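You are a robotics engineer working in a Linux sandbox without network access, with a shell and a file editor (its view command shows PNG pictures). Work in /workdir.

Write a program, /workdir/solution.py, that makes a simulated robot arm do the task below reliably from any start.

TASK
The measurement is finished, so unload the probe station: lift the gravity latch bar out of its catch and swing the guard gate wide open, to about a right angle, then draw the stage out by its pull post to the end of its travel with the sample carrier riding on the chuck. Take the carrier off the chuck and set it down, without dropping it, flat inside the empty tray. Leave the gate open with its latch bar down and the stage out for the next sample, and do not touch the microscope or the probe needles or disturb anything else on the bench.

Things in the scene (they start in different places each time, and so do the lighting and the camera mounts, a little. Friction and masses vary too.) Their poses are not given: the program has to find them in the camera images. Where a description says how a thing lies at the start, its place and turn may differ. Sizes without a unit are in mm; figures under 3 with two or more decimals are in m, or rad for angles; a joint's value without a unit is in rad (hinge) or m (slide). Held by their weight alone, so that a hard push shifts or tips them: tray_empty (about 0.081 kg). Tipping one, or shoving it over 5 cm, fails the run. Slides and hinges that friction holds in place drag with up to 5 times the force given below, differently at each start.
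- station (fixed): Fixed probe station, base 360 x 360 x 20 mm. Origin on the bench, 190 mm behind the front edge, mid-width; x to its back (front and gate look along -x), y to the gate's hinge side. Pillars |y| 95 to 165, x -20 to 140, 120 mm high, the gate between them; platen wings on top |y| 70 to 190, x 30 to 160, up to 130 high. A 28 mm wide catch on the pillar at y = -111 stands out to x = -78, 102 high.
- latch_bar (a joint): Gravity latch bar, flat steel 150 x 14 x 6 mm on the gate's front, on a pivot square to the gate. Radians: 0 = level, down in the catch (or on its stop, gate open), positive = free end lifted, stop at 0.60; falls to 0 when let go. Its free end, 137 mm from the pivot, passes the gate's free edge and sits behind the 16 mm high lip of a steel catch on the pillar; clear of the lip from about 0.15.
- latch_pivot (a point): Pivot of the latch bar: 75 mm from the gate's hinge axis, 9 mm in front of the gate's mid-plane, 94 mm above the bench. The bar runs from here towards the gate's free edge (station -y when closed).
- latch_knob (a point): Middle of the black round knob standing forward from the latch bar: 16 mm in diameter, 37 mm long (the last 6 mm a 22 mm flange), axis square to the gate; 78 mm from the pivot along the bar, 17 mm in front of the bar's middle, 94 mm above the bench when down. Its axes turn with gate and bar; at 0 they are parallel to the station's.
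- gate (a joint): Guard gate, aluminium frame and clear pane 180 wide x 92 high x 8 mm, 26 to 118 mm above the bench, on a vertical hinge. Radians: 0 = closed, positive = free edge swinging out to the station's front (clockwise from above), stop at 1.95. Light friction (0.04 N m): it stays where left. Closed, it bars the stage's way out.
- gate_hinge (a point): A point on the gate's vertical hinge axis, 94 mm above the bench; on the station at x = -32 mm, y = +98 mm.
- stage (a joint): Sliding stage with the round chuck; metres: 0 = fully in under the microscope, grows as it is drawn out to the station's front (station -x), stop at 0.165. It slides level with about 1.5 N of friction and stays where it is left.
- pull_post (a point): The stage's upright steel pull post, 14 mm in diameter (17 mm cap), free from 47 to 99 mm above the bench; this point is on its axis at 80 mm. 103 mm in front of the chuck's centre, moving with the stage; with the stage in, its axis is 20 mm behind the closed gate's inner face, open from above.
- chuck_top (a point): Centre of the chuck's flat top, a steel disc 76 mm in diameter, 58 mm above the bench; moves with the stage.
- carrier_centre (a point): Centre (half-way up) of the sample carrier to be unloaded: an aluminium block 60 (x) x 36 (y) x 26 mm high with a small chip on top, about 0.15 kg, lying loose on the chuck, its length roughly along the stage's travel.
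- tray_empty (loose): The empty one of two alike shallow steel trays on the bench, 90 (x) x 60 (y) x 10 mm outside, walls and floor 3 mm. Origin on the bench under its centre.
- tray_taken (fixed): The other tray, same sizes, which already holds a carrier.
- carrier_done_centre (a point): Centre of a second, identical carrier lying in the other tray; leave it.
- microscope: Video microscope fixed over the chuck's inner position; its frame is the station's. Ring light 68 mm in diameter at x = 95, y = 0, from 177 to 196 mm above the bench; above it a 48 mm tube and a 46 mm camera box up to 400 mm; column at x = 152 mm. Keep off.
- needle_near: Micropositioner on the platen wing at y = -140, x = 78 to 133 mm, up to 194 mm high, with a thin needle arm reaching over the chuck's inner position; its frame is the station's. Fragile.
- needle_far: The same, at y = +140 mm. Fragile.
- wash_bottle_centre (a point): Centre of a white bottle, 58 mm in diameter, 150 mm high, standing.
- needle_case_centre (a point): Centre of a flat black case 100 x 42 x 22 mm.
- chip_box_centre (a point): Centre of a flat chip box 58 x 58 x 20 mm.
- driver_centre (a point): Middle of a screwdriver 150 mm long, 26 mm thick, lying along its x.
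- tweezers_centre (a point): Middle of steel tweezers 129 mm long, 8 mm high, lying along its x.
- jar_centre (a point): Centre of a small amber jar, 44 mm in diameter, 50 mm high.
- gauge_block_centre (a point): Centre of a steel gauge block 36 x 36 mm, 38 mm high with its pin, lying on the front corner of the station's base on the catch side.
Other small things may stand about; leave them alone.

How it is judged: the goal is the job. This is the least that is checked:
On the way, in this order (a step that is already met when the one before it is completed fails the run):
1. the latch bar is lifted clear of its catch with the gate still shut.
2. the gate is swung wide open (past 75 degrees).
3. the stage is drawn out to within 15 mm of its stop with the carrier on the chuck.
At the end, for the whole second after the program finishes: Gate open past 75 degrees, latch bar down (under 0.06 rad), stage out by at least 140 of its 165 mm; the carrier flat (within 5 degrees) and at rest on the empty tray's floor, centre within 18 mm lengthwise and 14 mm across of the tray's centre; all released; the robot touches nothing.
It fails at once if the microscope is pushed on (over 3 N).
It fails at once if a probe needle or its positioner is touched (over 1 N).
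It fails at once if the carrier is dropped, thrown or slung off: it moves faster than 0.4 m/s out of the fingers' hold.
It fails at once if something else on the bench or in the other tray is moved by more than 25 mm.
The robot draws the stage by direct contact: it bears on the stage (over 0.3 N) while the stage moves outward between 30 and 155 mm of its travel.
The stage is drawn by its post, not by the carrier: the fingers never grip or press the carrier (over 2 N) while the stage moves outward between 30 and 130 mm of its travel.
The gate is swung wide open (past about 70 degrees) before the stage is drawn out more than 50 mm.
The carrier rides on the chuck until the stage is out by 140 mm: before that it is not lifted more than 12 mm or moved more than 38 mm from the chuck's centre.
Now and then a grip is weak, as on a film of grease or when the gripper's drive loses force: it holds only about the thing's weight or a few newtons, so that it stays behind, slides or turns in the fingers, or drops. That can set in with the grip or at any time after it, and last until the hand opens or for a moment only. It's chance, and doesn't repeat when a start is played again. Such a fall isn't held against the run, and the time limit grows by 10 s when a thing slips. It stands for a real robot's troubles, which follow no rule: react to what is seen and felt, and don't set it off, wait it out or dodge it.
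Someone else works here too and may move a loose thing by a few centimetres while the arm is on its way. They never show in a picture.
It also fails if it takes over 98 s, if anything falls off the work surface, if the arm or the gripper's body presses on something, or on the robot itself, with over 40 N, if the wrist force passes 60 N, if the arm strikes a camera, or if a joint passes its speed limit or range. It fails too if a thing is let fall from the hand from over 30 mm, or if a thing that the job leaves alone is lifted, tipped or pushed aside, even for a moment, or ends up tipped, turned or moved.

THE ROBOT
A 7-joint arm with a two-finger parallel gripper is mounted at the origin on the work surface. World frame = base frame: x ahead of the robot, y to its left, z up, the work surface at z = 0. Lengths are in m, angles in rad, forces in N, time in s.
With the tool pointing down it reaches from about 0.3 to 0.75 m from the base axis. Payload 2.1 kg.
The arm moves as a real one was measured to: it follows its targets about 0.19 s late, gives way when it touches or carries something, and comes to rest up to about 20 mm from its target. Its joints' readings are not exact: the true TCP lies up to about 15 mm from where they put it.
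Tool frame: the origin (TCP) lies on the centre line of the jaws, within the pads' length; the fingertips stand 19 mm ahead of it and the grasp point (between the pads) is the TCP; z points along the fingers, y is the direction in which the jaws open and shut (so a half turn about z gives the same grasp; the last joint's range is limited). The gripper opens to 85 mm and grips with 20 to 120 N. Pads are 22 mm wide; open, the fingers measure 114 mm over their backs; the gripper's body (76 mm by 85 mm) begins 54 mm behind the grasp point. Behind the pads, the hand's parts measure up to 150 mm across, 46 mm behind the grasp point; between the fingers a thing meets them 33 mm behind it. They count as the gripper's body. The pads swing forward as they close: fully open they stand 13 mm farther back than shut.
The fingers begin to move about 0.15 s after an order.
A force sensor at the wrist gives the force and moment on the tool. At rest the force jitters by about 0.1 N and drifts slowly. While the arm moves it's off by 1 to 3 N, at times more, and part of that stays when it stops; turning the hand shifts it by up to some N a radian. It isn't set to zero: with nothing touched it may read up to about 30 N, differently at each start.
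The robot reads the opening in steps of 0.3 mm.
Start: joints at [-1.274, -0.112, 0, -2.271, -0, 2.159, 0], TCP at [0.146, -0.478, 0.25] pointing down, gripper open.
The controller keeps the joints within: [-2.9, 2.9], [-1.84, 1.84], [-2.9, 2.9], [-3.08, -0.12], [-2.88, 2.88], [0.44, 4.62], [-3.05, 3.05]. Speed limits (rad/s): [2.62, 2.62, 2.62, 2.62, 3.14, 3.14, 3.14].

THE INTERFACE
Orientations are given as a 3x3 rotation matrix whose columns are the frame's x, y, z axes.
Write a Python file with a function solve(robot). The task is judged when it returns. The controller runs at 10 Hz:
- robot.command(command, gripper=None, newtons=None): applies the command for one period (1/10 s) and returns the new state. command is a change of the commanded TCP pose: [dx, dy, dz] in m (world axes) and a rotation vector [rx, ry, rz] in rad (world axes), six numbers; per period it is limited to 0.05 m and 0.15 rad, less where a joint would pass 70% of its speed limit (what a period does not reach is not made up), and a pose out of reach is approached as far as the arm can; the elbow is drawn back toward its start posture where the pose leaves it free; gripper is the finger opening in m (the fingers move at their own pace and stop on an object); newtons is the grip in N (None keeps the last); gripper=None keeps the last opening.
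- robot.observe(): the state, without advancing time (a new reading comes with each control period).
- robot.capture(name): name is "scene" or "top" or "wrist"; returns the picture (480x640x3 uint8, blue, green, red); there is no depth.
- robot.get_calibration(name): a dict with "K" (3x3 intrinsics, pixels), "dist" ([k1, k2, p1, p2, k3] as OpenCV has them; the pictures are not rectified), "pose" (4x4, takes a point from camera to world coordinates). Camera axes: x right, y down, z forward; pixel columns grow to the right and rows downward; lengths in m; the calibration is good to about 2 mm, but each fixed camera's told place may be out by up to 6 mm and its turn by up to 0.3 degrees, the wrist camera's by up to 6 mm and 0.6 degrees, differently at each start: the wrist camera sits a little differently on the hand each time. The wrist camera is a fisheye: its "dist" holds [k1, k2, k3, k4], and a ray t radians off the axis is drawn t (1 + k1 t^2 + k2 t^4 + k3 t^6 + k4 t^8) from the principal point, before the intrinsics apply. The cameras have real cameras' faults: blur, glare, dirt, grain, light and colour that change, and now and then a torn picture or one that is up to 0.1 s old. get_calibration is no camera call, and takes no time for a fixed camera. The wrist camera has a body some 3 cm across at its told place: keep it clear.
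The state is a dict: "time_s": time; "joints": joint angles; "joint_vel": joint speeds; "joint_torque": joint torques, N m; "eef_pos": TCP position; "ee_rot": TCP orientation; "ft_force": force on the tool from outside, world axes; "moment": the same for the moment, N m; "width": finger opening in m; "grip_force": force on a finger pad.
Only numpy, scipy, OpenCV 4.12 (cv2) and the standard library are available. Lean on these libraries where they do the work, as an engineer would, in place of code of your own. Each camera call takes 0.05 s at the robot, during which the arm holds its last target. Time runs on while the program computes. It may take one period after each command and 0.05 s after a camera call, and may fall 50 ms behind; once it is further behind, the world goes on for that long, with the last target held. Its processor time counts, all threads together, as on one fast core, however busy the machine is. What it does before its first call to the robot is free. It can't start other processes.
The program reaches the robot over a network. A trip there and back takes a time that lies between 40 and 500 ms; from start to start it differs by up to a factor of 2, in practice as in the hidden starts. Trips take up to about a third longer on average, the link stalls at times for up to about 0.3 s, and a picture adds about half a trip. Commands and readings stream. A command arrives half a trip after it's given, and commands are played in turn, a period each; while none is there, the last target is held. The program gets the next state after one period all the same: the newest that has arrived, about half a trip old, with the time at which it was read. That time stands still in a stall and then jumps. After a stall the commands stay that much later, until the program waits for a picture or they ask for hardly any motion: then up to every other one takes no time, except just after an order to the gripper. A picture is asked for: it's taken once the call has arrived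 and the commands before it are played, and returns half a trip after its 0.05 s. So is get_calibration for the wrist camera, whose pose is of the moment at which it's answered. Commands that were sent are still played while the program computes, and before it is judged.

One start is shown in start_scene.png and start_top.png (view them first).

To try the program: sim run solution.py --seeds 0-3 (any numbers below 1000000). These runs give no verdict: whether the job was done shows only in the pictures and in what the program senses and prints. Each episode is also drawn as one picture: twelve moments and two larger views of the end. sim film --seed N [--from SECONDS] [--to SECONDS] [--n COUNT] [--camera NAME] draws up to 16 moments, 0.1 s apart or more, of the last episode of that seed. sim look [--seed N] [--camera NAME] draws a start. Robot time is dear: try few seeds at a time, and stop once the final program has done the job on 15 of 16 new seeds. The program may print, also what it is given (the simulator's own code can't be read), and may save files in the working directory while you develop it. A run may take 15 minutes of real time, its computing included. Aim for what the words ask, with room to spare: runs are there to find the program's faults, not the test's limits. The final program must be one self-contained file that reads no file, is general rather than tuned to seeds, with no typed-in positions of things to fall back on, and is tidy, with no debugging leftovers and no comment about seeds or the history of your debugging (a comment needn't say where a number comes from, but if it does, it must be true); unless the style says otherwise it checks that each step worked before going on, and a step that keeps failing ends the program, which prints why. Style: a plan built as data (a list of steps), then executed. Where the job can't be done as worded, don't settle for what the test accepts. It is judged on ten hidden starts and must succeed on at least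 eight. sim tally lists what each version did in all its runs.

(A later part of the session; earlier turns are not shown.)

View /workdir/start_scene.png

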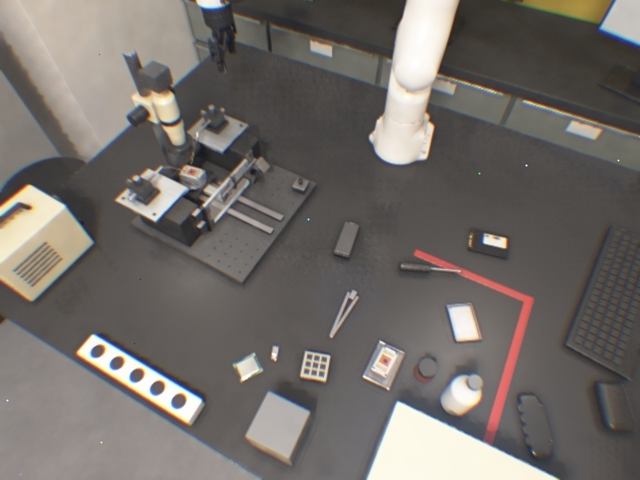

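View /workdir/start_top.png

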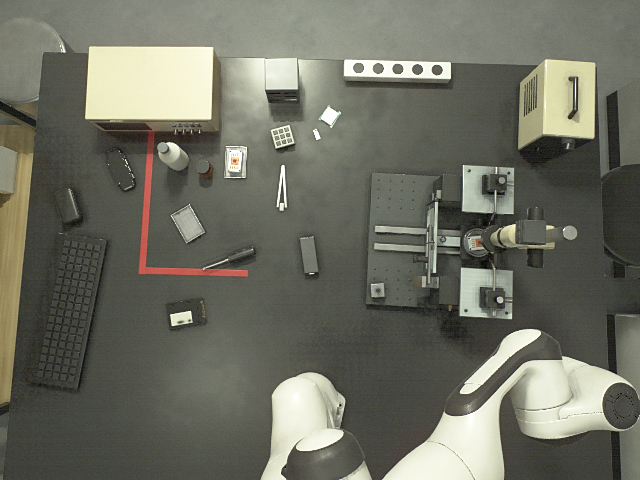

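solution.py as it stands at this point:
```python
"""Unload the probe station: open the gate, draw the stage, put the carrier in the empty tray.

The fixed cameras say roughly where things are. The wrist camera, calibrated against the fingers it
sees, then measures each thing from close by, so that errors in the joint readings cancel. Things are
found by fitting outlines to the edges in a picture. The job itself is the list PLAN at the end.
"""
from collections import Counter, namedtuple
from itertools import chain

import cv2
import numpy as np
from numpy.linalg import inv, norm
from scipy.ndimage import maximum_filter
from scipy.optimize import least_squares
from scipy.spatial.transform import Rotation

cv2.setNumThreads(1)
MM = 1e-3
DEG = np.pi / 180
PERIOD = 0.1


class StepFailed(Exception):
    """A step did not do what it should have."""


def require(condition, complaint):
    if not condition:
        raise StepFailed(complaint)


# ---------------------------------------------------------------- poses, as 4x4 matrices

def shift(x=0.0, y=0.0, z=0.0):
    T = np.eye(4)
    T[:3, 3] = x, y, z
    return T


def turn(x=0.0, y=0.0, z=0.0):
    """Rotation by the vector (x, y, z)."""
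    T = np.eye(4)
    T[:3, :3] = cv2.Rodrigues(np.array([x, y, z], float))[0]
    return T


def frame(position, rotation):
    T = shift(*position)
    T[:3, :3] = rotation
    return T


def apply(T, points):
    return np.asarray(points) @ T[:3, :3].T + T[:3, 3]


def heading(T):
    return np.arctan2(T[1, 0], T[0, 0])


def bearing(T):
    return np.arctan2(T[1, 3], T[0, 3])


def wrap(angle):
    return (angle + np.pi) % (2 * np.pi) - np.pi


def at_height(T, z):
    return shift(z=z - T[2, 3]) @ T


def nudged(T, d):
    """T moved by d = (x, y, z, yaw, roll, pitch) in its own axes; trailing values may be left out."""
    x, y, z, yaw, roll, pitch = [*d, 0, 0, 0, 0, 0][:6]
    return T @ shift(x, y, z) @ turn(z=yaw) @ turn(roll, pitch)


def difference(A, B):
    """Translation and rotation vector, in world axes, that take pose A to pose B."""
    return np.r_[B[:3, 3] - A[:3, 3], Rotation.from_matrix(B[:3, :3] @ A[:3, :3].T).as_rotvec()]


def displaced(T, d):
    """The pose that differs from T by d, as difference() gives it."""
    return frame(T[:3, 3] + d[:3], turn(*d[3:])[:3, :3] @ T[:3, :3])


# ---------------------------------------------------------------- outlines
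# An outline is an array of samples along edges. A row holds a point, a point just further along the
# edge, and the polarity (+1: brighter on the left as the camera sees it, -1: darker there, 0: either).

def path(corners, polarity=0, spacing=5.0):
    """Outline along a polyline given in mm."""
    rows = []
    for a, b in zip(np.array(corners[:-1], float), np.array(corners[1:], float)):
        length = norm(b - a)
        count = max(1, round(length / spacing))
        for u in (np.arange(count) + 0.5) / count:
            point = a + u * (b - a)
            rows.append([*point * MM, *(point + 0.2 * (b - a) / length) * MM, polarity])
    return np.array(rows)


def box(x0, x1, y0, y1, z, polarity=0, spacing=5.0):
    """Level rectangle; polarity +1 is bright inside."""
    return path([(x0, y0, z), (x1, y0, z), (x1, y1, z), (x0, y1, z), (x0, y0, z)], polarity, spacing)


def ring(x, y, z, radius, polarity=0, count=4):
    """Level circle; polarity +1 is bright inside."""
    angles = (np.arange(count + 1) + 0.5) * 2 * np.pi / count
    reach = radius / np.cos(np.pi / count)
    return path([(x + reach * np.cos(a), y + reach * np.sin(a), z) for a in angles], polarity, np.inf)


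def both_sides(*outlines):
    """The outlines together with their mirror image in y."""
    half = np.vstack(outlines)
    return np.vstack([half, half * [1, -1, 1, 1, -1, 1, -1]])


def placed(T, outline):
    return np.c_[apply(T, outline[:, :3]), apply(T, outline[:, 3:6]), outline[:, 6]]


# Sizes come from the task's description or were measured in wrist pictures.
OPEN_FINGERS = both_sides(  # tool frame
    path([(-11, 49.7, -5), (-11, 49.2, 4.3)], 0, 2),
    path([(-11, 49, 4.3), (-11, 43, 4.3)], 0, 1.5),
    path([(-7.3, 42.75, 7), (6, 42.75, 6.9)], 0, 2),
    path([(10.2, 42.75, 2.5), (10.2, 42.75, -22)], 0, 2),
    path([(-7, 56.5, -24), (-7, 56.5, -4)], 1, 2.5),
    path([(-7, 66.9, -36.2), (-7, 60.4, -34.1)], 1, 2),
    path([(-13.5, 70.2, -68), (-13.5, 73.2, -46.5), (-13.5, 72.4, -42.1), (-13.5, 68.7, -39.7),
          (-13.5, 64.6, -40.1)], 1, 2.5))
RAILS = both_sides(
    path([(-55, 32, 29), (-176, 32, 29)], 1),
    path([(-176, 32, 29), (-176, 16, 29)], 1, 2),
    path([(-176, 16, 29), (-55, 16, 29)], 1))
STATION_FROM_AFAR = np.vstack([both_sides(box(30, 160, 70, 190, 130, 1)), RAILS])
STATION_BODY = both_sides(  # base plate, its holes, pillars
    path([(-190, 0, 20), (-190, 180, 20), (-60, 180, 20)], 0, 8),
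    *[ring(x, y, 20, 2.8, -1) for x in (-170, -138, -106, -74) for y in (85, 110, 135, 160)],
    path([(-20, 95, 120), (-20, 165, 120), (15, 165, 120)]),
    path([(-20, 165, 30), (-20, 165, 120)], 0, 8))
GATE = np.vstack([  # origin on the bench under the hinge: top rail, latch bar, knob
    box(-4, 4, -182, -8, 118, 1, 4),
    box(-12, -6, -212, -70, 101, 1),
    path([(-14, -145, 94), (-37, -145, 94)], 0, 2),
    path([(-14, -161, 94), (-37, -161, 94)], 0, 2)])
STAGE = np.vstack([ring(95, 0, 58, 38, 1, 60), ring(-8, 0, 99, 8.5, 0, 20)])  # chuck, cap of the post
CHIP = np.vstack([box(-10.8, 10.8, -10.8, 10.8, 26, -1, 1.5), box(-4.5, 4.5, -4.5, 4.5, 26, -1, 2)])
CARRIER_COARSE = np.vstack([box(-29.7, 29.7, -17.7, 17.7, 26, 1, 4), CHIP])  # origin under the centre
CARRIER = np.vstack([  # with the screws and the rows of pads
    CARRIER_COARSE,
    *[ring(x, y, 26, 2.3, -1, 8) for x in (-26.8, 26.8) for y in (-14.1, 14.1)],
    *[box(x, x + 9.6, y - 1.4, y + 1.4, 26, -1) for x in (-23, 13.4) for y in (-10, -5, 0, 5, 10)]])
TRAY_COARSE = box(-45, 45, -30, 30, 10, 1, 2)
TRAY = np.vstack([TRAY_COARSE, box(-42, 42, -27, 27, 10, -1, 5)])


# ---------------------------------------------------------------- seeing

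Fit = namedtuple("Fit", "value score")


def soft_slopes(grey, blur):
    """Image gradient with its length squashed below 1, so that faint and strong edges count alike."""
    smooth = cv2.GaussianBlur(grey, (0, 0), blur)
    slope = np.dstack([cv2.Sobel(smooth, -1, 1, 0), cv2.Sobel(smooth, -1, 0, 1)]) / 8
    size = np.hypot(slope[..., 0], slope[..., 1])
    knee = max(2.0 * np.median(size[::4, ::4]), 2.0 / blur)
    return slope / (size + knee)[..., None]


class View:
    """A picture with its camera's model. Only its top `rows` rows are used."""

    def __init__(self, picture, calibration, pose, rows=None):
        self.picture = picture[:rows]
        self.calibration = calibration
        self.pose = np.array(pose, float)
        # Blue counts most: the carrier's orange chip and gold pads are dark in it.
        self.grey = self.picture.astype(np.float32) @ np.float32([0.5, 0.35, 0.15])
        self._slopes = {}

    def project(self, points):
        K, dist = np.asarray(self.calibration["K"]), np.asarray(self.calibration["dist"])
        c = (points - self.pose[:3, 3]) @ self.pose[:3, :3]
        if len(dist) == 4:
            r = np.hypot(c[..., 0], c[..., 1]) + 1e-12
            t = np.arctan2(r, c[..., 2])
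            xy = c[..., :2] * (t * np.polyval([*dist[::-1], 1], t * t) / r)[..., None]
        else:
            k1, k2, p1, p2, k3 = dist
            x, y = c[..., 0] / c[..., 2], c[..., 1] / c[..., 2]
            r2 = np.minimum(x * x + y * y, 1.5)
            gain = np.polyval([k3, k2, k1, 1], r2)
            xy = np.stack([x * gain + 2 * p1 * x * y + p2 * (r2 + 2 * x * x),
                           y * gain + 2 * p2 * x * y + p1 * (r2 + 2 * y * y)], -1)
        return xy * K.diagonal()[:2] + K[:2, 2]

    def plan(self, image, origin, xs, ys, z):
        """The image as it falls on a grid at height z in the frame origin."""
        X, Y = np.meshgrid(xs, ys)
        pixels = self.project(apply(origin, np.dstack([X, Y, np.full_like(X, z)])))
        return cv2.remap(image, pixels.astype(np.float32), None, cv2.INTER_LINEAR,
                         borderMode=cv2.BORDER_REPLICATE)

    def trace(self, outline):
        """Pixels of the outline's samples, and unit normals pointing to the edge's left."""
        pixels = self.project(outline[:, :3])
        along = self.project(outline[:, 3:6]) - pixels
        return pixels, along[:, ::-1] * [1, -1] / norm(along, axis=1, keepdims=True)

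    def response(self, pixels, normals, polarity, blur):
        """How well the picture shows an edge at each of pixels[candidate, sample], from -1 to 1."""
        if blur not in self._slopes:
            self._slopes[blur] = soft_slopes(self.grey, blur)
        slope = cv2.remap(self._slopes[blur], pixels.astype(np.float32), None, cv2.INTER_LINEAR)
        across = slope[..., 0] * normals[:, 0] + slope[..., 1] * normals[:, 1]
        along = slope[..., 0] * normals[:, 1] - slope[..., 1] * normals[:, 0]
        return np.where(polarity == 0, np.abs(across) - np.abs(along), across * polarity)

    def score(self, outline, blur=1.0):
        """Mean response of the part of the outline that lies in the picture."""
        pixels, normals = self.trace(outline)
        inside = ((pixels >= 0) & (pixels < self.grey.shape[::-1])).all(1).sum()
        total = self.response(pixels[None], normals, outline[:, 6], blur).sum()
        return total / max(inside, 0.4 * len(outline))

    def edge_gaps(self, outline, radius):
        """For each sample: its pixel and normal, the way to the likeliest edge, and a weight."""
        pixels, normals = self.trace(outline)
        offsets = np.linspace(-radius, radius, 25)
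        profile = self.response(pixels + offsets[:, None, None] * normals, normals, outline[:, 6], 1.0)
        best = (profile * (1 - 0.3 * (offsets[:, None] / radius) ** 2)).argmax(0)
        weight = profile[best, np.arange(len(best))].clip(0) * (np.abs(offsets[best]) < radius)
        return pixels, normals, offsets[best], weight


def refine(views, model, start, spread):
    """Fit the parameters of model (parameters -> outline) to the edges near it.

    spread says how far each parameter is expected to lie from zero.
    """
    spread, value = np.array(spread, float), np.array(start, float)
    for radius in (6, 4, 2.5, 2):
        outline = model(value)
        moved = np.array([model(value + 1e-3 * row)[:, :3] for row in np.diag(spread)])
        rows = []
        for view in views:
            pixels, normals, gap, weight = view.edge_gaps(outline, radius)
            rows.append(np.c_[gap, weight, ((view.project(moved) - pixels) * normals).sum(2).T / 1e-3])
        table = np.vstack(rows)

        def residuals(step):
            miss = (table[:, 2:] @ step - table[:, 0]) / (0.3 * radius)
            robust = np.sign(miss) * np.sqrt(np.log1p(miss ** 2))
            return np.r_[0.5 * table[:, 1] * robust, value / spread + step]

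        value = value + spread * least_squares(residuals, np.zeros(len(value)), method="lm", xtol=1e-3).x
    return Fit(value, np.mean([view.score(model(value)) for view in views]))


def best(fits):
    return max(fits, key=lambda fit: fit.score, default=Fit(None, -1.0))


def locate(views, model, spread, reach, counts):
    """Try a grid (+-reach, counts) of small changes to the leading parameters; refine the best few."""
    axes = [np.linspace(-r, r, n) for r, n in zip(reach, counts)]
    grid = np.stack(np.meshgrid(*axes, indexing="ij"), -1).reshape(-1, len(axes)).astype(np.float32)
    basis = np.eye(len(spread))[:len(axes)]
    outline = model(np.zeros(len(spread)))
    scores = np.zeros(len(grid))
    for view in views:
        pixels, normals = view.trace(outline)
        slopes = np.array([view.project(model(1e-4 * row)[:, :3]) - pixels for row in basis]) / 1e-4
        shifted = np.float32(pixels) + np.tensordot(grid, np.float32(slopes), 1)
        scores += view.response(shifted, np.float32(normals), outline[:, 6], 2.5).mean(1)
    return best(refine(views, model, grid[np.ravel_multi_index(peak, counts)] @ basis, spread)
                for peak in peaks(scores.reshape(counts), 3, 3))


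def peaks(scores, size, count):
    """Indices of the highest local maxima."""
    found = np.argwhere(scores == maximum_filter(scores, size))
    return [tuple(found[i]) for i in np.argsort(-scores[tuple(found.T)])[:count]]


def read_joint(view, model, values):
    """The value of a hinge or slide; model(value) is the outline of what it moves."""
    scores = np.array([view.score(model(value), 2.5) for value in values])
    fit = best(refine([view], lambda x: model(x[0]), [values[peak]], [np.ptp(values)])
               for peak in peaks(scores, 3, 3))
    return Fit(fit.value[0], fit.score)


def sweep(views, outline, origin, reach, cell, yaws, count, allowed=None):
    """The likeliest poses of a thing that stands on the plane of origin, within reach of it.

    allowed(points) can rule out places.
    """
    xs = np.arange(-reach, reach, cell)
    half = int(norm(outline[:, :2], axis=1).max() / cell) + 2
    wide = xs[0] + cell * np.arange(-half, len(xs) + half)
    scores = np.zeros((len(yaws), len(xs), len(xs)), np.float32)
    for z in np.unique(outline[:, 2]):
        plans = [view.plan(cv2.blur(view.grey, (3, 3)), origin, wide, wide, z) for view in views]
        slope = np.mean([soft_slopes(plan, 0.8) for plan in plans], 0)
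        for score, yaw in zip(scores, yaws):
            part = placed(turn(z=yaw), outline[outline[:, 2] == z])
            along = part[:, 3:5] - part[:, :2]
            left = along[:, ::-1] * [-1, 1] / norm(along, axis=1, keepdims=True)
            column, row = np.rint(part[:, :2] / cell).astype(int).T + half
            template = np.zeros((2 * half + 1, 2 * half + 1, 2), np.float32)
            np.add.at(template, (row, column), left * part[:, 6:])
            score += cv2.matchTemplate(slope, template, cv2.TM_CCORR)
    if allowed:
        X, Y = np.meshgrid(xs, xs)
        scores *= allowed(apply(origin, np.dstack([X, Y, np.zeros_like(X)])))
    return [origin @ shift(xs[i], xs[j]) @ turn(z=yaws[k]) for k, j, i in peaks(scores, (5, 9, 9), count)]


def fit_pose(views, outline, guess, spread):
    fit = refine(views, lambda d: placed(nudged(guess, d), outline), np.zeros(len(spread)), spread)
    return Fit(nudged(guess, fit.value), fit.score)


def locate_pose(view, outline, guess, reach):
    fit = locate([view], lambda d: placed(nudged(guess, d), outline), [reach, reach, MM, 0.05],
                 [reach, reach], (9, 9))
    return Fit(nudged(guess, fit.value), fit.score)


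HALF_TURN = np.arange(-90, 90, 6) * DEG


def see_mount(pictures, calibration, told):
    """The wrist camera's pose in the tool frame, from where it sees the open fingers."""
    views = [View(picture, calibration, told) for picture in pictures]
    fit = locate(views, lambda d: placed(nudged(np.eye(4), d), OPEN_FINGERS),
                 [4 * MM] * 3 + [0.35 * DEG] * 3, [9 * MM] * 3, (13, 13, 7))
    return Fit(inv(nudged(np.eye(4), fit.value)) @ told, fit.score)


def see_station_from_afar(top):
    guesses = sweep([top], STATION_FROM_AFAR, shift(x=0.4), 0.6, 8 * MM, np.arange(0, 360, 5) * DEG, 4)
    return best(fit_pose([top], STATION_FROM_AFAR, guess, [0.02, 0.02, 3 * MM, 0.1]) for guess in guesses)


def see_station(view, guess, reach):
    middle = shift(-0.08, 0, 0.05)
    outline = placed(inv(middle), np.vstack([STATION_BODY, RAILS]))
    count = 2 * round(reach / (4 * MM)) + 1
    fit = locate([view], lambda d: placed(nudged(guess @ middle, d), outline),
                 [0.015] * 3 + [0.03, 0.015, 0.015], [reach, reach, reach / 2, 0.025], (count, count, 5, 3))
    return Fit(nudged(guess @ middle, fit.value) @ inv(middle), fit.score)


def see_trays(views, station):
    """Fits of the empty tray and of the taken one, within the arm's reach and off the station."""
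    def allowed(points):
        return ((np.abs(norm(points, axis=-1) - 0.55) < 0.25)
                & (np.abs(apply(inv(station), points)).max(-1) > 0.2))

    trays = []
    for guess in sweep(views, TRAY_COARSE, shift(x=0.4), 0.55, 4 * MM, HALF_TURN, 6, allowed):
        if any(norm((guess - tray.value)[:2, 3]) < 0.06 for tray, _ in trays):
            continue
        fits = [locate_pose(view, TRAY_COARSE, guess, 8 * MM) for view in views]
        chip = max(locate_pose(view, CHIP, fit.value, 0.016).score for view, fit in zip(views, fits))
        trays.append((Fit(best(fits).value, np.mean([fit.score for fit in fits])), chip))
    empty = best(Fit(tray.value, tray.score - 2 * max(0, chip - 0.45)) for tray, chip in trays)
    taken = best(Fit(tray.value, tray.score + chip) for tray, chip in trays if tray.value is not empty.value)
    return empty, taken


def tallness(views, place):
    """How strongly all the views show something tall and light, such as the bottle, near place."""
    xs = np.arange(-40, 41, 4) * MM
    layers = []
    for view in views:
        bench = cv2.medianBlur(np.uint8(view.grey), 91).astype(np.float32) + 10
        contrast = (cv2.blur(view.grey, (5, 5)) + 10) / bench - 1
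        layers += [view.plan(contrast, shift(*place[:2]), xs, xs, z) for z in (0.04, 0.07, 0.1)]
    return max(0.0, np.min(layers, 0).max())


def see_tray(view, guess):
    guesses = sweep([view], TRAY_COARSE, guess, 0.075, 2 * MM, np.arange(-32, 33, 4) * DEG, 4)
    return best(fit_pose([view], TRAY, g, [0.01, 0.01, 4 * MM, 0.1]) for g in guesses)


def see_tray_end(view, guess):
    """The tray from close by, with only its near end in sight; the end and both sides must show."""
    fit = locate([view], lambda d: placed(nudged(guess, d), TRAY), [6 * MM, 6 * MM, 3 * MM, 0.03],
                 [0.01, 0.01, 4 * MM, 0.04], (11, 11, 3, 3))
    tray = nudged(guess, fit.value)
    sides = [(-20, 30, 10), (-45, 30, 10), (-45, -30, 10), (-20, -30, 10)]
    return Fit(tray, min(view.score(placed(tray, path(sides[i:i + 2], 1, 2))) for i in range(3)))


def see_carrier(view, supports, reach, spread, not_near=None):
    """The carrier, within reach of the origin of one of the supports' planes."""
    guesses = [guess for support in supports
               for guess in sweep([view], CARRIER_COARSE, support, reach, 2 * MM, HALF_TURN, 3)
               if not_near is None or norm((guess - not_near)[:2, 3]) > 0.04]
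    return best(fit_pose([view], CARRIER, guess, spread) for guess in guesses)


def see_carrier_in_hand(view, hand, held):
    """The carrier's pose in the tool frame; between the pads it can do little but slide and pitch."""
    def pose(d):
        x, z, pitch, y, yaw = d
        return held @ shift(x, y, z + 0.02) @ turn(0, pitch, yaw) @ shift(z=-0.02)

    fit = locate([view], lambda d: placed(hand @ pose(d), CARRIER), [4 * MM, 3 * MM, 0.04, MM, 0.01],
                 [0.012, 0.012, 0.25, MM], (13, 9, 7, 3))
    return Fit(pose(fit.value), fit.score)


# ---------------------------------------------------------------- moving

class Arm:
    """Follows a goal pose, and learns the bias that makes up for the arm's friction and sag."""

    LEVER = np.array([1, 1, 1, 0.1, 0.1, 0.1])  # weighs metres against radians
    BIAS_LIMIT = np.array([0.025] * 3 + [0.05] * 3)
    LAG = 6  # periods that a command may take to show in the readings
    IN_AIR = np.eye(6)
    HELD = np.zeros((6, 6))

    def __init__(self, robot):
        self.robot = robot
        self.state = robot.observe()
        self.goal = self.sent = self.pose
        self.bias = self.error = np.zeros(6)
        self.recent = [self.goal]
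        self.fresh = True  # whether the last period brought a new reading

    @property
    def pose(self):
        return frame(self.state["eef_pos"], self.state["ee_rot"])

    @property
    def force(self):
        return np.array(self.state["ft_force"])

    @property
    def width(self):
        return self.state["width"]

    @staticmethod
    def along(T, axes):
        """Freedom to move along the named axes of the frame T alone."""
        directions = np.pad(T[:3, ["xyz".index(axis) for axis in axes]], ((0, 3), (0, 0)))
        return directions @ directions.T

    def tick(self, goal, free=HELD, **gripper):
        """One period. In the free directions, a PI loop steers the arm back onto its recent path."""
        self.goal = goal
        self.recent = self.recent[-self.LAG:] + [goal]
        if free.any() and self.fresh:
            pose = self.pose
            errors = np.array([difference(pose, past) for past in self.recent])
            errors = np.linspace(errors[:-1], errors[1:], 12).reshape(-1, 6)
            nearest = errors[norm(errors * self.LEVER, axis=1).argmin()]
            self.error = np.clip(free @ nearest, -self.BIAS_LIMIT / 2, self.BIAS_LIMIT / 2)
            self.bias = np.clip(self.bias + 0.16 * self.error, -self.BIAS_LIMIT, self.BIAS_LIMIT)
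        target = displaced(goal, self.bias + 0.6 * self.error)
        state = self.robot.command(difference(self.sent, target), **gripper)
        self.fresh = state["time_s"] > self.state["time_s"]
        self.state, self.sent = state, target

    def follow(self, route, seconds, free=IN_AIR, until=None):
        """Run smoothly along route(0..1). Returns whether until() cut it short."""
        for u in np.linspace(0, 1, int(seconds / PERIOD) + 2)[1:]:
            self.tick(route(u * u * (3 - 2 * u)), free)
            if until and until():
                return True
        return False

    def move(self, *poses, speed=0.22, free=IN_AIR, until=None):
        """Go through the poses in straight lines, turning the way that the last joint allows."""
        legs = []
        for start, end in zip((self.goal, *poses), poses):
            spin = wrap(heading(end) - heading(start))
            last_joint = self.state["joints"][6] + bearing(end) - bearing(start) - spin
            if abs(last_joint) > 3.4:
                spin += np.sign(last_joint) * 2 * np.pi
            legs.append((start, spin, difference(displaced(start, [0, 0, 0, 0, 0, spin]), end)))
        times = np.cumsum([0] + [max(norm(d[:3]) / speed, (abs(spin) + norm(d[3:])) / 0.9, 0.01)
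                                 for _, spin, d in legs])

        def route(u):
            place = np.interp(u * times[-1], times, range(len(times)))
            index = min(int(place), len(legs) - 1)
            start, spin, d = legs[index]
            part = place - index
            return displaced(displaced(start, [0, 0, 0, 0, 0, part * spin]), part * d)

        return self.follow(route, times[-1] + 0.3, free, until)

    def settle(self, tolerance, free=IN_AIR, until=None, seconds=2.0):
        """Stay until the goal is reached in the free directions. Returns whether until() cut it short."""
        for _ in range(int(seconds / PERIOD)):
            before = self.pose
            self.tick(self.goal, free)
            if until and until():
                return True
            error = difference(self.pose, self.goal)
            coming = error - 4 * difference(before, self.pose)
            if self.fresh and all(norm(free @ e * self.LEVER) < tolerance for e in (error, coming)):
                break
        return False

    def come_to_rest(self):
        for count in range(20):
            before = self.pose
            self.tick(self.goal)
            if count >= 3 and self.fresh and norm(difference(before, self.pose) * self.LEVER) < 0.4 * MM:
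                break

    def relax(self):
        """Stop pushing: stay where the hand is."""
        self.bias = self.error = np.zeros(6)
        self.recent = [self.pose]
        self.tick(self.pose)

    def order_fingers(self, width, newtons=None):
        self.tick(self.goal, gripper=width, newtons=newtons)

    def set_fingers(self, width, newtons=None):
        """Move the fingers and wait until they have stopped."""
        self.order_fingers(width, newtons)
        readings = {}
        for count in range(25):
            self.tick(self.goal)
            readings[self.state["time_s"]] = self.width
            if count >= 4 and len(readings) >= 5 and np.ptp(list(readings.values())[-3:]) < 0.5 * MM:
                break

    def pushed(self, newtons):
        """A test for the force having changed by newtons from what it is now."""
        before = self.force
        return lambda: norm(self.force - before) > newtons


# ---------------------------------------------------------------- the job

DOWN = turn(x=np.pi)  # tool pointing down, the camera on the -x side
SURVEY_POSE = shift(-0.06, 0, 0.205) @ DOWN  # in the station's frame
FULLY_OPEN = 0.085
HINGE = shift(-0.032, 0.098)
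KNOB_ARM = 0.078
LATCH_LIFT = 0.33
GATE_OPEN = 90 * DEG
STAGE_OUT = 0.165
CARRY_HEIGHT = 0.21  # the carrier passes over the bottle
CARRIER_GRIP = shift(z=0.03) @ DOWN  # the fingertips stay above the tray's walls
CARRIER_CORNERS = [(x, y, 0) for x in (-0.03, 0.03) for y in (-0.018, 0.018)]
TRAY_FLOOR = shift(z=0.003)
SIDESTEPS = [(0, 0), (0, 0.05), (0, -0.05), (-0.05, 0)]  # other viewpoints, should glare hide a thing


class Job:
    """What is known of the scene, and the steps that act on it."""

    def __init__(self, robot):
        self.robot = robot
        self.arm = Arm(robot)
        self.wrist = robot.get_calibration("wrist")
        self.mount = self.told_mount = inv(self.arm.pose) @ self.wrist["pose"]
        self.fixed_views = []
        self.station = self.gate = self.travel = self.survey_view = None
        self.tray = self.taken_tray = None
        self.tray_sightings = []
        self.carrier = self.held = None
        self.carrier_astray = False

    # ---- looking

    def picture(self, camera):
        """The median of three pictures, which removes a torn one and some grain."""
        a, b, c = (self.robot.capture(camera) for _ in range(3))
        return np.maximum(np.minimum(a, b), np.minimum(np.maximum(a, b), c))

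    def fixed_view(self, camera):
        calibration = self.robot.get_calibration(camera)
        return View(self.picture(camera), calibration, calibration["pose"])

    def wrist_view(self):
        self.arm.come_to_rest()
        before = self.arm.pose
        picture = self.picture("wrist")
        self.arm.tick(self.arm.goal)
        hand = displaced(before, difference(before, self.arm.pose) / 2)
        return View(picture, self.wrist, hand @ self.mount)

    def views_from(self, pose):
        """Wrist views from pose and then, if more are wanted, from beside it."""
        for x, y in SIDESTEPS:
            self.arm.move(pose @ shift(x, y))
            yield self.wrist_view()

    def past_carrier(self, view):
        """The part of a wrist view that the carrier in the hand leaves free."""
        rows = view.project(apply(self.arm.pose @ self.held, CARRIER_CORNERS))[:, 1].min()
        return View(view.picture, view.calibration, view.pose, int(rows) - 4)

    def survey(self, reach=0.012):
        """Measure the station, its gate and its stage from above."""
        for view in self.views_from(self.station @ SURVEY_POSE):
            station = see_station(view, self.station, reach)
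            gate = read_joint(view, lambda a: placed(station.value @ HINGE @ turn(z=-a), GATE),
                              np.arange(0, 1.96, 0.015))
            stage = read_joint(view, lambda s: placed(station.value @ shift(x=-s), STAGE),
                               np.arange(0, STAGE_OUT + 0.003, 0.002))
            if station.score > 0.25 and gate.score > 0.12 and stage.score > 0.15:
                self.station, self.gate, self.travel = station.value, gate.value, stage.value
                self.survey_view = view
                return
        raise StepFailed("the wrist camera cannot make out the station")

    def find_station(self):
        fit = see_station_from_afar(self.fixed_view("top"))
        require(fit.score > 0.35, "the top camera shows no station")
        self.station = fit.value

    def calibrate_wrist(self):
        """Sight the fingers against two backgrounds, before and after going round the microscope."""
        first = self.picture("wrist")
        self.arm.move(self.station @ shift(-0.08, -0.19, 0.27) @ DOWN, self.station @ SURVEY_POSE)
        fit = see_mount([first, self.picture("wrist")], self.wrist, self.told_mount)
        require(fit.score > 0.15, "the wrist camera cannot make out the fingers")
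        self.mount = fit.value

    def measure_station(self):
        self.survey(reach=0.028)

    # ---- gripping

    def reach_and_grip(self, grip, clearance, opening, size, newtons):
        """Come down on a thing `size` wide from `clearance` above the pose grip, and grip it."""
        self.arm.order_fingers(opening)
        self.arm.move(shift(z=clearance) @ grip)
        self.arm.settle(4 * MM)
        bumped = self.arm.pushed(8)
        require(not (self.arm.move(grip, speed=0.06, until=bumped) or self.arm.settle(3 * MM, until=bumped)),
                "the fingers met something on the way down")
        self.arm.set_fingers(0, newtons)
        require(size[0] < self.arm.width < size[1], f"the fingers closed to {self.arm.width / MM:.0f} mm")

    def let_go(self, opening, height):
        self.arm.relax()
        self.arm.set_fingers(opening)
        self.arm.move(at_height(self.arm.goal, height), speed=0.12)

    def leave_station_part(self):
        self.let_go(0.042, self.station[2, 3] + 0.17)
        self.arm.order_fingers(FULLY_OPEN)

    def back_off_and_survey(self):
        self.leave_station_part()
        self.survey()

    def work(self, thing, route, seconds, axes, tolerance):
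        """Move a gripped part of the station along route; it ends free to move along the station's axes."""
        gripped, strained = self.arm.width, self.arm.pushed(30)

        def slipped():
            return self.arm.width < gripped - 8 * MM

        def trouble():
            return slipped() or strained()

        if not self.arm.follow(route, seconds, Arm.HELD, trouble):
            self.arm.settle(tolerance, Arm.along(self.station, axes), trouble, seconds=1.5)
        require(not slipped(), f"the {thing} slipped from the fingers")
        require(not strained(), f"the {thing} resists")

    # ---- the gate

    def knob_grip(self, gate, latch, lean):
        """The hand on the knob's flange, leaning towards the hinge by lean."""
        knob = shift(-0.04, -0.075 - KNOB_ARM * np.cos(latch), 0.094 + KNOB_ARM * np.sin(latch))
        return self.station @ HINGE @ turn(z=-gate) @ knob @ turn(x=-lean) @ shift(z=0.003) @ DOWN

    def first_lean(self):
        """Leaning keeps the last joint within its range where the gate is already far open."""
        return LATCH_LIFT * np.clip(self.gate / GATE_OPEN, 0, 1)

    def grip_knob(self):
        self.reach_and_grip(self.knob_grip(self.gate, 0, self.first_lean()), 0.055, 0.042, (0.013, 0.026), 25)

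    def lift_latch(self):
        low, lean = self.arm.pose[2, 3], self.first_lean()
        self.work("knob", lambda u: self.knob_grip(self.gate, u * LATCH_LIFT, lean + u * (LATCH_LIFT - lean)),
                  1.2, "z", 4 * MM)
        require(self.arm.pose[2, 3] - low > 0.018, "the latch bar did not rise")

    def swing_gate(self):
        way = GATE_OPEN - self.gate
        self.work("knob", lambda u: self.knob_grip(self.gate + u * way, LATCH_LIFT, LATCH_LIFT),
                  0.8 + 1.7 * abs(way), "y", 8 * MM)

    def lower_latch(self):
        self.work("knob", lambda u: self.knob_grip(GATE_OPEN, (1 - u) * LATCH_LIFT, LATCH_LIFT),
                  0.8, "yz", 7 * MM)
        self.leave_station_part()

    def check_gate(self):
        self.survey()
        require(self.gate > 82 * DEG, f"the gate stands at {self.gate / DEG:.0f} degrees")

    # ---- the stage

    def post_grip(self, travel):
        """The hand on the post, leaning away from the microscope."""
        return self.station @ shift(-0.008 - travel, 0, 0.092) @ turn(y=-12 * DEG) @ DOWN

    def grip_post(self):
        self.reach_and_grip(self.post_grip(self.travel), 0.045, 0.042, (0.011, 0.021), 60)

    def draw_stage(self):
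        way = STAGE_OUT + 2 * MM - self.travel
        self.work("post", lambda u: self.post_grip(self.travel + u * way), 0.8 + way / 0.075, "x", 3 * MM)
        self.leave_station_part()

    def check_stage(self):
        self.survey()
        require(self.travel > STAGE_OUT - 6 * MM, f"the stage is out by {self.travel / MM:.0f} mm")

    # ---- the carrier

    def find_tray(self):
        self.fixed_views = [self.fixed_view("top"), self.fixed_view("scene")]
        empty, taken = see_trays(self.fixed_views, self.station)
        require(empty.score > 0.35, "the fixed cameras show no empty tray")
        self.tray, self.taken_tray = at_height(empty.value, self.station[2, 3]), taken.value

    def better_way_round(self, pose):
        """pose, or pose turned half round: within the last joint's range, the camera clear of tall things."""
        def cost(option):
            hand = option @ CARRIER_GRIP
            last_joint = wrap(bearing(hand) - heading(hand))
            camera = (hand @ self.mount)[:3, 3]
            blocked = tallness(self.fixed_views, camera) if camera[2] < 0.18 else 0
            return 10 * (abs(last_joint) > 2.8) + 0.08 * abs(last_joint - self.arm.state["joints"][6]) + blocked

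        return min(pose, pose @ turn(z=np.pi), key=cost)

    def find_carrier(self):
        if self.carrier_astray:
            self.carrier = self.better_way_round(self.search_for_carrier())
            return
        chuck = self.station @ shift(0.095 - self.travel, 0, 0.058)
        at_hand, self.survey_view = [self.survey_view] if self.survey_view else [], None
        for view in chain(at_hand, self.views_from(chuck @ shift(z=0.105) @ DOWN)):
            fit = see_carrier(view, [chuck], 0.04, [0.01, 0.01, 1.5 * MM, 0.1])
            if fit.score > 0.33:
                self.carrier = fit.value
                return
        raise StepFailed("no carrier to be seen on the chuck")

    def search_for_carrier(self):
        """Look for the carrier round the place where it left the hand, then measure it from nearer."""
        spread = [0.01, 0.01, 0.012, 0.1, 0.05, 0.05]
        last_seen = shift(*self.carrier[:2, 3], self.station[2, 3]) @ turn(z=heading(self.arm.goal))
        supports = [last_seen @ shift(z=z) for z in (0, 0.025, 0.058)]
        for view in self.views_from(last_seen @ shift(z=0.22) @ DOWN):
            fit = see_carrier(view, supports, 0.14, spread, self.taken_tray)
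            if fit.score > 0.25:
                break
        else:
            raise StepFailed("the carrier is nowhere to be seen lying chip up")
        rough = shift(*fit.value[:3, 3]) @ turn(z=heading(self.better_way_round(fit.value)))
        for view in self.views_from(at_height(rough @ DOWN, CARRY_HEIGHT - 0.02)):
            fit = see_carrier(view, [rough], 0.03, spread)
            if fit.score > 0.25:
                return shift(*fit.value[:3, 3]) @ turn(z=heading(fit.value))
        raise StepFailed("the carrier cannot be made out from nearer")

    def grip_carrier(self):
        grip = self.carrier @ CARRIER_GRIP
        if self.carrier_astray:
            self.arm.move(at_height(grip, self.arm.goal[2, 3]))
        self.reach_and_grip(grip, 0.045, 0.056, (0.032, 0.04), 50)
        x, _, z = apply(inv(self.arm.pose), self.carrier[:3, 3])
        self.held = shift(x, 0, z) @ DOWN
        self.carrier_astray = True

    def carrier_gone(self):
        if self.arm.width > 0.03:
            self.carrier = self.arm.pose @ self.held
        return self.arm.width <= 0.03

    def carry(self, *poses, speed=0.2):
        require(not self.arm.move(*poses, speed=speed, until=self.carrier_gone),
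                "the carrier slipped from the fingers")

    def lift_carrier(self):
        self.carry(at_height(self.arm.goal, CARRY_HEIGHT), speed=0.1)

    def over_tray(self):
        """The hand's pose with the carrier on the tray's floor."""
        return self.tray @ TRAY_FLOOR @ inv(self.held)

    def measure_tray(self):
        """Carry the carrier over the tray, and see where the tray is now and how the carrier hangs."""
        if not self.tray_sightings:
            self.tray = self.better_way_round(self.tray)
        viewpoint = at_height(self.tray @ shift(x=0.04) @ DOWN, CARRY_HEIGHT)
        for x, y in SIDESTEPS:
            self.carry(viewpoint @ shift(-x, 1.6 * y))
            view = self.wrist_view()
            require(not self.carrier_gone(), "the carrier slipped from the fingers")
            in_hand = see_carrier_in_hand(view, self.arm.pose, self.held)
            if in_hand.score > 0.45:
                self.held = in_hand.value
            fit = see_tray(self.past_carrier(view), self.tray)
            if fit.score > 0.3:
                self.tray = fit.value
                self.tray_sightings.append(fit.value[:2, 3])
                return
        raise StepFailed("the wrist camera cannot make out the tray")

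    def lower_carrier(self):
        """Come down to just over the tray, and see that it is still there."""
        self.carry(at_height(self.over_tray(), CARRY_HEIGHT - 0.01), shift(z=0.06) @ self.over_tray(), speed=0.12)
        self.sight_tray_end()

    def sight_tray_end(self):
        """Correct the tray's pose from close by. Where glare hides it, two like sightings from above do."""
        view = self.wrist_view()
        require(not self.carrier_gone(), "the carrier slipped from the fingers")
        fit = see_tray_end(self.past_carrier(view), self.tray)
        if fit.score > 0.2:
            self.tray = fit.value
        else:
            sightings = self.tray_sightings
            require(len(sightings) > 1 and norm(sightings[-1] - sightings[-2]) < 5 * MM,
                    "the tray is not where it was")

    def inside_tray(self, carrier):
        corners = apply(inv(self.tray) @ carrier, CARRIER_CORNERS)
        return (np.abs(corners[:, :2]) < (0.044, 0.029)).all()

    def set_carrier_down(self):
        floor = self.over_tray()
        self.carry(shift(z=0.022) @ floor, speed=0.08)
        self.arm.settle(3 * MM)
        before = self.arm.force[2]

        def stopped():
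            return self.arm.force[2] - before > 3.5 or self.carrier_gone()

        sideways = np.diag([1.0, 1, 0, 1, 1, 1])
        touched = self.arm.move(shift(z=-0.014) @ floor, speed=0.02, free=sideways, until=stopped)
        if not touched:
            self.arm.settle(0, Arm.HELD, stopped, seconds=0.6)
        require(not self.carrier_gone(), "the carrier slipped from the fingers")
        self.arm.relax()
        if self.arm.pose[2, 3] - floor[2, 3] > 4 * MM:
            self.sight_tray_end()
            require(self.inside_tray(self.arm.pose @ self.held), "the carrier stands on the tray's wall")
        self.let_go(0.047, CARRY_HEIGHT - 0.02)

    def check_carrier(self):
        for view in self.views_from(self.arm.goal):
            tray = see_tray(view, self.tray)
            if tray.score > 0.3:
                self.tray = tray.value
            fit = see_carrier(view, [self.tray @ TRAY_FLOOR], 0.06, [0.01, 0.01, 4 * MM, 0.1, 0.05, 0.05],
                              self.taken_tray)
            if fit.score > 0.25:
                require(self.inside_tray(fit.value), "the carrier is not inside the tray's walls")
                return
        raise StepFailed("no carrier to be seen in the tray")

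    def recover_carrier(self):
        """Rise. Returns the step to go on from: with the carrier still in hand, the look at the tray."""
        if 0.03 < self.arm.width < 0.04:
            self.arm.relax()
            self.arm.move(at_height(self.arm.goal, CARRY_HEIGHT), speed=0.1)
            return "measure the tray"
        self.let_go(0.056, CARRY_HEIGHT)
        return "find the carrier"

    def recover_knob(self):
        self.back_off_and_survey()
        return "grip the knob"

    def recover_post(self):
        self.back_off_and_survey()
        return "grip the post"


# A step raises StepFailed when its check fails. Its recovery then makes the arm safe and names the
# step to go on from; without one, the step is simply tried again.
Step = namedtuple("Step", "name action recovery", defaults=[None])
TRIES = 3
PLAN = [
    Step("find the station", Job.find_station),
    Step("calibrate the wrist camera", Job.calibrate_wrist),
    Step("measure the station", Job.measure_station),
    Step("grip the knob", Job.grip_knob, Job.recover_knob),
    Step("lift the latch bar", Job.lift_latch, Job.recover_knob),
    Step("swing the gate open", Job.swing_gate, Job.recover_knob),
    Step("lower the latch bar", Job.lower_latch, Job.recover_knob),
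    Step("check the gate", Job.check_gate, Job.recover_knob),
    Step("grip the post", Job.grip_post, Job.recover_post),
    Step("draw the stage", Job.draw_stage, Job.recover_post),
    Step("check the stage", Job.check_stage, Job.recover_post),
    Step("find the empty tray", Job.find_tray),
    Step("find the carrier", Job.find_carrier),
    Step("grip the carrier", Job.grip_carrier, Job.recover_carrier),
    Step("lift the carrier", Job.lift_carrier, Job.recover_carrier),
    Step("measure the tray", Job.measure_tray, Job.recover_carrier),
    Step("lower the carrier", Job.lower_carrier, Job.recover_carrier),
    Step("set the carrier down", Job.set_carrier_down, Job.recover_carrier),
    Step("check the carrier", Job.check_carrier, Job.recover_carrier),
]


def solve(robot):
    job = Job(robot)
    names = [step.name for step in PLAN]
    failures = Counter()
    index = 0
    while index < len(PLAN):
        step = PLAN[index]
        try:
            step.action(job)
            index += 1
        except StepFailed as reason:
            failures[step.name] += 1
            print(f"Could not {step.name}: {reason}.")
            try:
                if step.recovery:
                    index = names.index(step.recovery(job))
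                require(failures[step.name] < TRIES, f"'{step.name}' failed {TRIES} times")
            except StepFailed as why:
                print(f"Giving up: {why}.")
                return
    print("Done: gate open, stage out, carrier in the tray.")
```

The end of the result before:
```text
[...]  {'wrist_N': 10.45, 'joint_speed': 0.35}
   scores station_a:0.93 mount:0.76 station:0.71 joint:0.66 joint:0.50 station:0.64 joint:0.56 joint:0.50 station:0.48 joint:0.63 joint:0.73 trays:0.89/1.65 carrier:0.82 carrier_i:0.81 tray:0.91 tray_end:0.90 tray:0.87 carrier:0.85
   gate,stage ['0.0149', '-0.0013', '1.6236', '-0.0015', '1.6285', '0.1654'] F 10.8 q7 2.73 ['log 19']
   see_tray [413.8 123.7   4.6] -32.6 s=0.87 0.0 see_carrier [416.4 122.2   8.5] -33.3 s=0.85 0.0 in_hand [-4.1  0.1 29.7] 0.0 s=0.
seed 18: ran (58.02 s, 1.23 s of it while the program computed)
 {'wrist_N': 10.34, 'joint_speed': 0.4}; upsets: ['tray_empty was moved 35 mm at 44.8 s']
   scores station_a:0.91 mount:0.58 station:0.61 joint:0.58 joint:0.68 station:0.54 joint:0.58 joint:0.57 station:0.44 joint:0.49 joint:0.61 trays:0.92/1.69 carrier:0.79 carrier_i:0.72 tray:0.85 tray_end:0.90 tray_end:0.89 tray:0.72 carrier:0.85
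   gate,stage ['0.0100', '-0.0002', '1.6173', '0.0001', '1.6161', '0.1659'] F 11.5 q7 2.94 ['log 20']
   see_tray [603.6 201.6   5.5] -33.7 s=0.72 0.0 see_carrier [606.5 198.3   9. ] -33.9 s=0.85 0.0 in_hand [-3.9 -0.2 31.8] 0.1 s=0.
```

```bash
cd /workdir; cat > dev/inj.py <<'E'

# ---- fault injection (dev only)
_done=set()
def _once(name,fn):
    i=[s.name for s in PLAN].index(name);st=PLAN[i]
    def act(job):
        if name in _done: return st.action(job)
        _done.add(name);fn(job)
    PLAN[i]=Step(name,act,st.recovery)
def _knob(j):
    j.work('knob',lambda u:j.knob_grip(u*.8,LATCH_LIFT,LATCH_LIFT),1.6,'z',1);raise StepFailed('injected')
def _post(j):
    j.work('post',lambda u:j.post_grip(u*.07),1.4,'x',1);raise StepFailed('injected')
def _stay(j):
    j.carrier_gone();j.arm.set_fingers(.042);j.arm.move(shift(z=.04)@j.arm.goal);j.arm.set_fingers(0);j.lift_carrier()
def _drop(j):
    p=j.arm.goal.copy();p=displaced(p,[*(.62*(j.tray-p)[:2,3]),0,0,0,.7]);j.carry(p);j.arm.come_to_rest();j.carrier_gone()
    j.arm.set_fingers(.042);j.arm.set_fingers(0);j.measure_tray()
if 'knob' in MODE: _once('swing the gate open',_knob)
if 'post' in MODE: _once('draw the stage',_post)
if 'stay' in MODE: _once('lift the carrier',_stay)
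if 'drop' in MODE: _once('measure the tray',_drop)
if 'flip' in MODE:
    tallness=lambda v,p:float(norm(p[:2])<norm(_J[0].tray[:2,3]))
    _J=[];_i=Job.__init__
    def _init(s,r): _i(s,r);_J.append(s)
    Job.__init__=_init
E
cat > dev/inj.sh <<'E'
cd /workdir; (cat solution.py; echo "MODE='$1'"; cat dev/inj.py dev/wrap.py) > dev/inj_$1.py; sim run dev/inj_$1.py --seeds $2-$2 | grep -v -e see_station -e see_mount > dev/inj_$1.txt
E
bash dev/inj.sh knobpost 18 ; bash dev/inj.sh stayflip 17; bash dev/inj.sh drop 16; cat dev/inj_knobpost.txt;  for m in stayflip drop; do head -2 dev/inj_$m.txt; sed -n '/check the stage/,$p' dev/inj_$m.txt; done
```

```text
seed 18: ran (80.33 s, 1.27 s of it while the program computed)
  peaks (forces smoothed over 0.04 s; joint_speed as a share of its limit): {'wrist_N': 10.44, 'joint_speed': 0.4}; upsets: ['tray_empty was moved 35 mm at 66.7 s']
  printed:
      0.0 find the station: err [0. 0. 0.] w 85.5 g 0 Fmax 0.0 q7 0.00
      4.6 calibrate the wrist camera: err [-43.9   9.7  11.9] w 85.5 g 0 Fmax 2.1 q7 1.44
         read_joint 0.0099 s=0.58 0.03s
         read_joint -0.0002 s=0.67 0.02s
      6.9 measure the station: err [ 1.4 -0.8 -3.1] w 85.5 g 0 Fmax 0.5 q7 1.50
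     11.1 grip the knob: err [-0.3  0.5  0.1] w 20.1 g 28 Fmax 6.6 q7 1.51
     12.6 lift the latch bar: err [-1.9 -0.8 -3.4] w 20.1 g 28 Fmax 6.9 q7 1.52
     14.4 swing the gate open: err [-13.5  -2.2  -1.2] w 20.1 g 27 Fmax 2.5 q7 2.19
    Could not swing the gate open: injected.
         read_joint 0.7628 s=0.38 0.03s
         read_joint -0.0002 s=0.58 0.02s
     23.7 grip the knob: err [1.7 4.9 1.3] w 20.1 g 28 Fmax 5.5 q7 2.29
     26.4 lift the latch bar: err [-2.6  3.6 -4. ] w 20.1 g 26 Fmax 9.2 q7 2.29
     29.2 swing the gate open: err [-4.8  4.6  3.7] w 20.1 g 25 Fmax 9.3 q7 2.91
     33.1 lower the latch bar: err [  2.4  -0.2 -16.6] w 42.0 g 0 Fmax 7.4 q7 2.93
         read_joint 1.6160 s=0.57 0.04s
         read_joint 0.0000 s=0.58 0.02s
     36.9 check the gate: err [-0.   4.4  0.9] w 85.0 g 0 Fmax 1.3 q7 2.94
     40.8 grip the post: err [ 1.  -1.   2.7] w 12.1 g 63 Fmax 4.4 q7 1.69
     42.3 draw the stage: err [ -2.1 -16.8   3.2] w 12.1 g 64 Fmax 10.1 q7 1.80
    Could not draw the stage: injected.
         read_joint 1.6161 s=0.55 0.03s
         read_joint 0.0570 s=0.56 0.02s
     50.5 grip the post: err [0.5 0.2 0.6] w 12.1 g 64 Fmax 6.0 q7 1.78
     55.6 draw the stage: err [  1.6  -2.1 -15.6] w 42.0 g 0 Fmax 10.9 q7 1.98
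         read_joint 1.6154 s=0.50 0.04s
         read_joint 0.1645 s=0.61 0.02s
     58.0 check the stage: err [-2.2  2.2  1.5] w 85.0 g 0 Fmax 2.3 q7 1.94
         see_trays [561.7 193.6   0. ] -31.9 s=0.92 | [580.4 405.9   0. ] -5.3 s=1.68 0.66s
     58.0 find the empty tray: err [-2.2  2.2  1.5] w 85.0 g 0 Fmax 0.7 q7 1.47
         see_carrier [ 546.  -157.6   64.1] -97.3 s=0.79 0.06s
     58.0 find the carrier: err [-2.2  2.2  1.5] w 85.0 g 0 Fmax 0.7 q7 1.47
     63.5 grip the carrier: err [-0.3  0.4  0.5] w 34.9 g 51 Fmax 1.6 q7 1.47
     64.9 lift the carrier: err [  0.6   1.6 -31. ] w 34.9 g 43 Fmax 2.8 q7 1.41
         see_carrier_in_hand [-3.6 -0.2 30. ] 0.1 s=0.70 0.05s
         see_tray [604.  201.5   5.9] -33.6 s=0.87 0.06s
     68.8 measure the tray: err [ 4.9 -4.6 -1.5] w 34.9 g 43 Fmax 3.7 q7 1.41
         see_tray_end [602.3 203.1   3.6] -33.6 s=0.91 0.03s
     71.7 lower the carrier: err [4.8 5.  1.8] w 34.9 g 43 Fmax 3.2 q7 0.93
     77.5 set the carrier down: err [  0.7   0.  -18.8] w 47.1 g 0 Fmax 4.9 q7 0.93
         see_tray [603.3 201.6   6.8] -33.7 s=0.80 0.07s
         see_carrier [604.8 198.4   9.3] -34.1 s=0.85 0.06s
     78.9 check the carrier: err [-0.5  0.1 -7.1] w 47.1 g 0 Fmax 0.5 q7 0.91
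    Done: gate open, stage out, carrier in the tray.
    log 21
seed 18 drawn, picture: /workdir/pics/film_24_18.png
1 run
seed 17: ran (71.7 s, 1.59 s of it while the program computed)
  peaks (forces smoothed over 0.04 s; joint_speed as a share of its limit): {'wrist_N': 10.38, 'joint_speed': 0.35}
     36.9 check the stage: err [-2.6  4.2  4.4] w 85.0 g 0 Fmax 2.5 q7 1.69
         see_trays [395.2 133.7   0. ] -33.0 s=0.89 | [569.  377.4   0. ] -13.9 s=1.65 0.73s
     36.9 find the empty tray: err [-2.6  4.2  4.4] w 85.0 g 0 Fmax 0.4 q7 1.19
         see_carrier [ 526.2 -224.2   63.8] -86.7 s=0.83 0.05s
     36.9 find the carrier: err [-2.6  4.2  4.4] w 85.0 g 0 Fmax 0.4 q7 1.19
     42.6 grip the carrier: err [ 0.3 -0.2  0.2] w 34.9 g 50 Fmax 1.8 q7 1.19
     44.6 lift the carrier: err [ 6.4 -2.1 -5.7] w 0.0 g 0 Fmax 1.6 q7 1.12
    Could not lift the carrier: the carrier slipped from the fingers.
         see_carrier [ 529.6 -224.4   65. ] -86.7 s=0.84 0.37s
         see_carrier [ 529.5 -223.5   64.9] -86.4 s=0.83 0.06s
     49.9 find the carrier: err [-5.1  0.7 -0.9] w 55.9 g 0 Fmax 1.1 q7 1.12
     53.5 grip the carrier: err [ 1.  -0.3  2. ] w 34.6 g 50 Fmax 13.5 q7 1.12
     55.0 lift the carrier: err [  0.9   0.5 -18.9] w 34.6 g 50 Fmax 2.2 q7 1.10
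         see_carrier_in_hand [-3.1  0.1 33. ] -0.2 s=0.68 0.04s
         see_tray [414.1 123.9   5.2] 147.4 s=0.84 0.06s
     61.1 measure the tray: err [-1.4  1.5 -0.4] w 34.6 g 50 Fmax 2.4 q7 2.18
         see_tray_end [412.5 126.1   3.6] 148.0 s=0.90 0.03s
     63.8 lower the carrier: err [-0.9 -1.   3.2] w 34.6 g 50 Fmax 2.0 q7 2.25
     69.0 set the carrier down: err [ -0.5   0.3 -19.5] w 47.1 g 0 Fmax 4.0 q7 2.25
         see_tray [413.7 124.6   3.1] 147.3 s=0.86 0.07s
         see_carrier [414.3 123.    6.6] 148.1 s=0.73 0.07s
     70.3 check the carrier: err [-1.3  0.3 -7.4] w 47.1 g 0 Fmax 1.0 q7 2.25
    Done: gate open, stage out, carrier in the tray.
    log 22
seed 17 drawn, picture: /workdir/pics/film_25_17.png
1 run
seed 16: ran (71.61 s, 1.45 s of it while the program computed)
  peaks (forces smoothed over 0.04 s; joint_speed as a share of its limit): {'wrist_N': 10.08, 'joint_speed': 0.32}; upsets: ['tray_empty was moved 20 mm at 51.0 s']
     35.5 check the stage: err [ 2.9  0.9 -6.7] w 85.0 g 0 Fmax 1.7 q7 1.50
         see_trays [494.3 231.7   0. ] 32.1 s=0.84 | [4.868e+02 7.910e+01 1.000e-01] -18.9 s=1.54 0.64s
     35.5 find the empty tray: err [ 2.9  0.9 -6.7] w 85.0 g 0 Fmax 0.5 q7 0.97
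         see_carrier [ 424.4 -325.6   63.2] -77.5 s=0.65 0.06s
     35.5 find the carrier: err [ 2.9  0.9 -6.7] w 85.0 g 0 Fmax 0.5 q7 0.97
     40.6 grip the carrier: err [0.3 0.7 1.1] w 34.9 g 51 Fmax 11.3 q7 0.97
     42.1 lift the carrier: err [  1.8   1.7 -26.3] w 34.9 g 50 Fmax 2.8 q7 0.70
     46.6 measure the tray: err [-5.9 -2.6  5. ] w 0.0 g 0 Fmax 3.0 q7 0.70
    Could not measure the tray: the carrier slipped from the fingers.
         see_carrier [464.5  28.    5.6] -36.3 s=0.82 0.29s
         see_carrier [463.9  29.    6.3] -36.3 s=0.82 0.06s
     51.8 find the carrier: err [-3.   0.4 -0.8] w 55.9 g 0 Fmax 1.0 q7 0.68
     56.2 grip the carrier: err [ 0.4 -0.   3.1] w 34.6 g 52 Fmax 1.7 q7 0.70
     58.3 lift the carrier: err [  0.6  -1.2 -21. ] w 34.6 g 51 Fmax 2.5 q7 0.70
         see_carrier_in_hand [-3.7 -0.3 34.7] 0.7 s=0.75 0.05s
         see_tray [530.2 228.8   5.3] 32.3 s=0.81 0.06s
     61.3 measure the tray: err [0.1 0.3 1.9] w 34.6 g 51 Fmax 3.1 q7 0.70
         see_tray_end [528.5 230.8   3.3] 32.7 s=0.92 0.03s
     63.6 lower the carrier: err [ 0.3 -0.4  0.9] w 34.6 g 51 Fmax 2.5 q7 0.15
     68.9 set the carrier down: err [  0.5  -0.  -18.3] w 47.1 g 0 Fmax 4.1 q7 0.15
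         see_tray [529.9 229.2   5.4] 32.6 s=0.88 0.07s
         see_carrier [532.9 228.1   9.3] 31.1 s=0.84 0.06s
     70.2 check the carrier: err [-0.5 -0.1 -7.1] w 47.1 g 0 Fmax 0.6 q7 0.16
    Done: gate open, stage out, carrier in the tray.
    log 23
seed 16 drawn, picture: /workdir/pics/film_26_16.png
1 run
```

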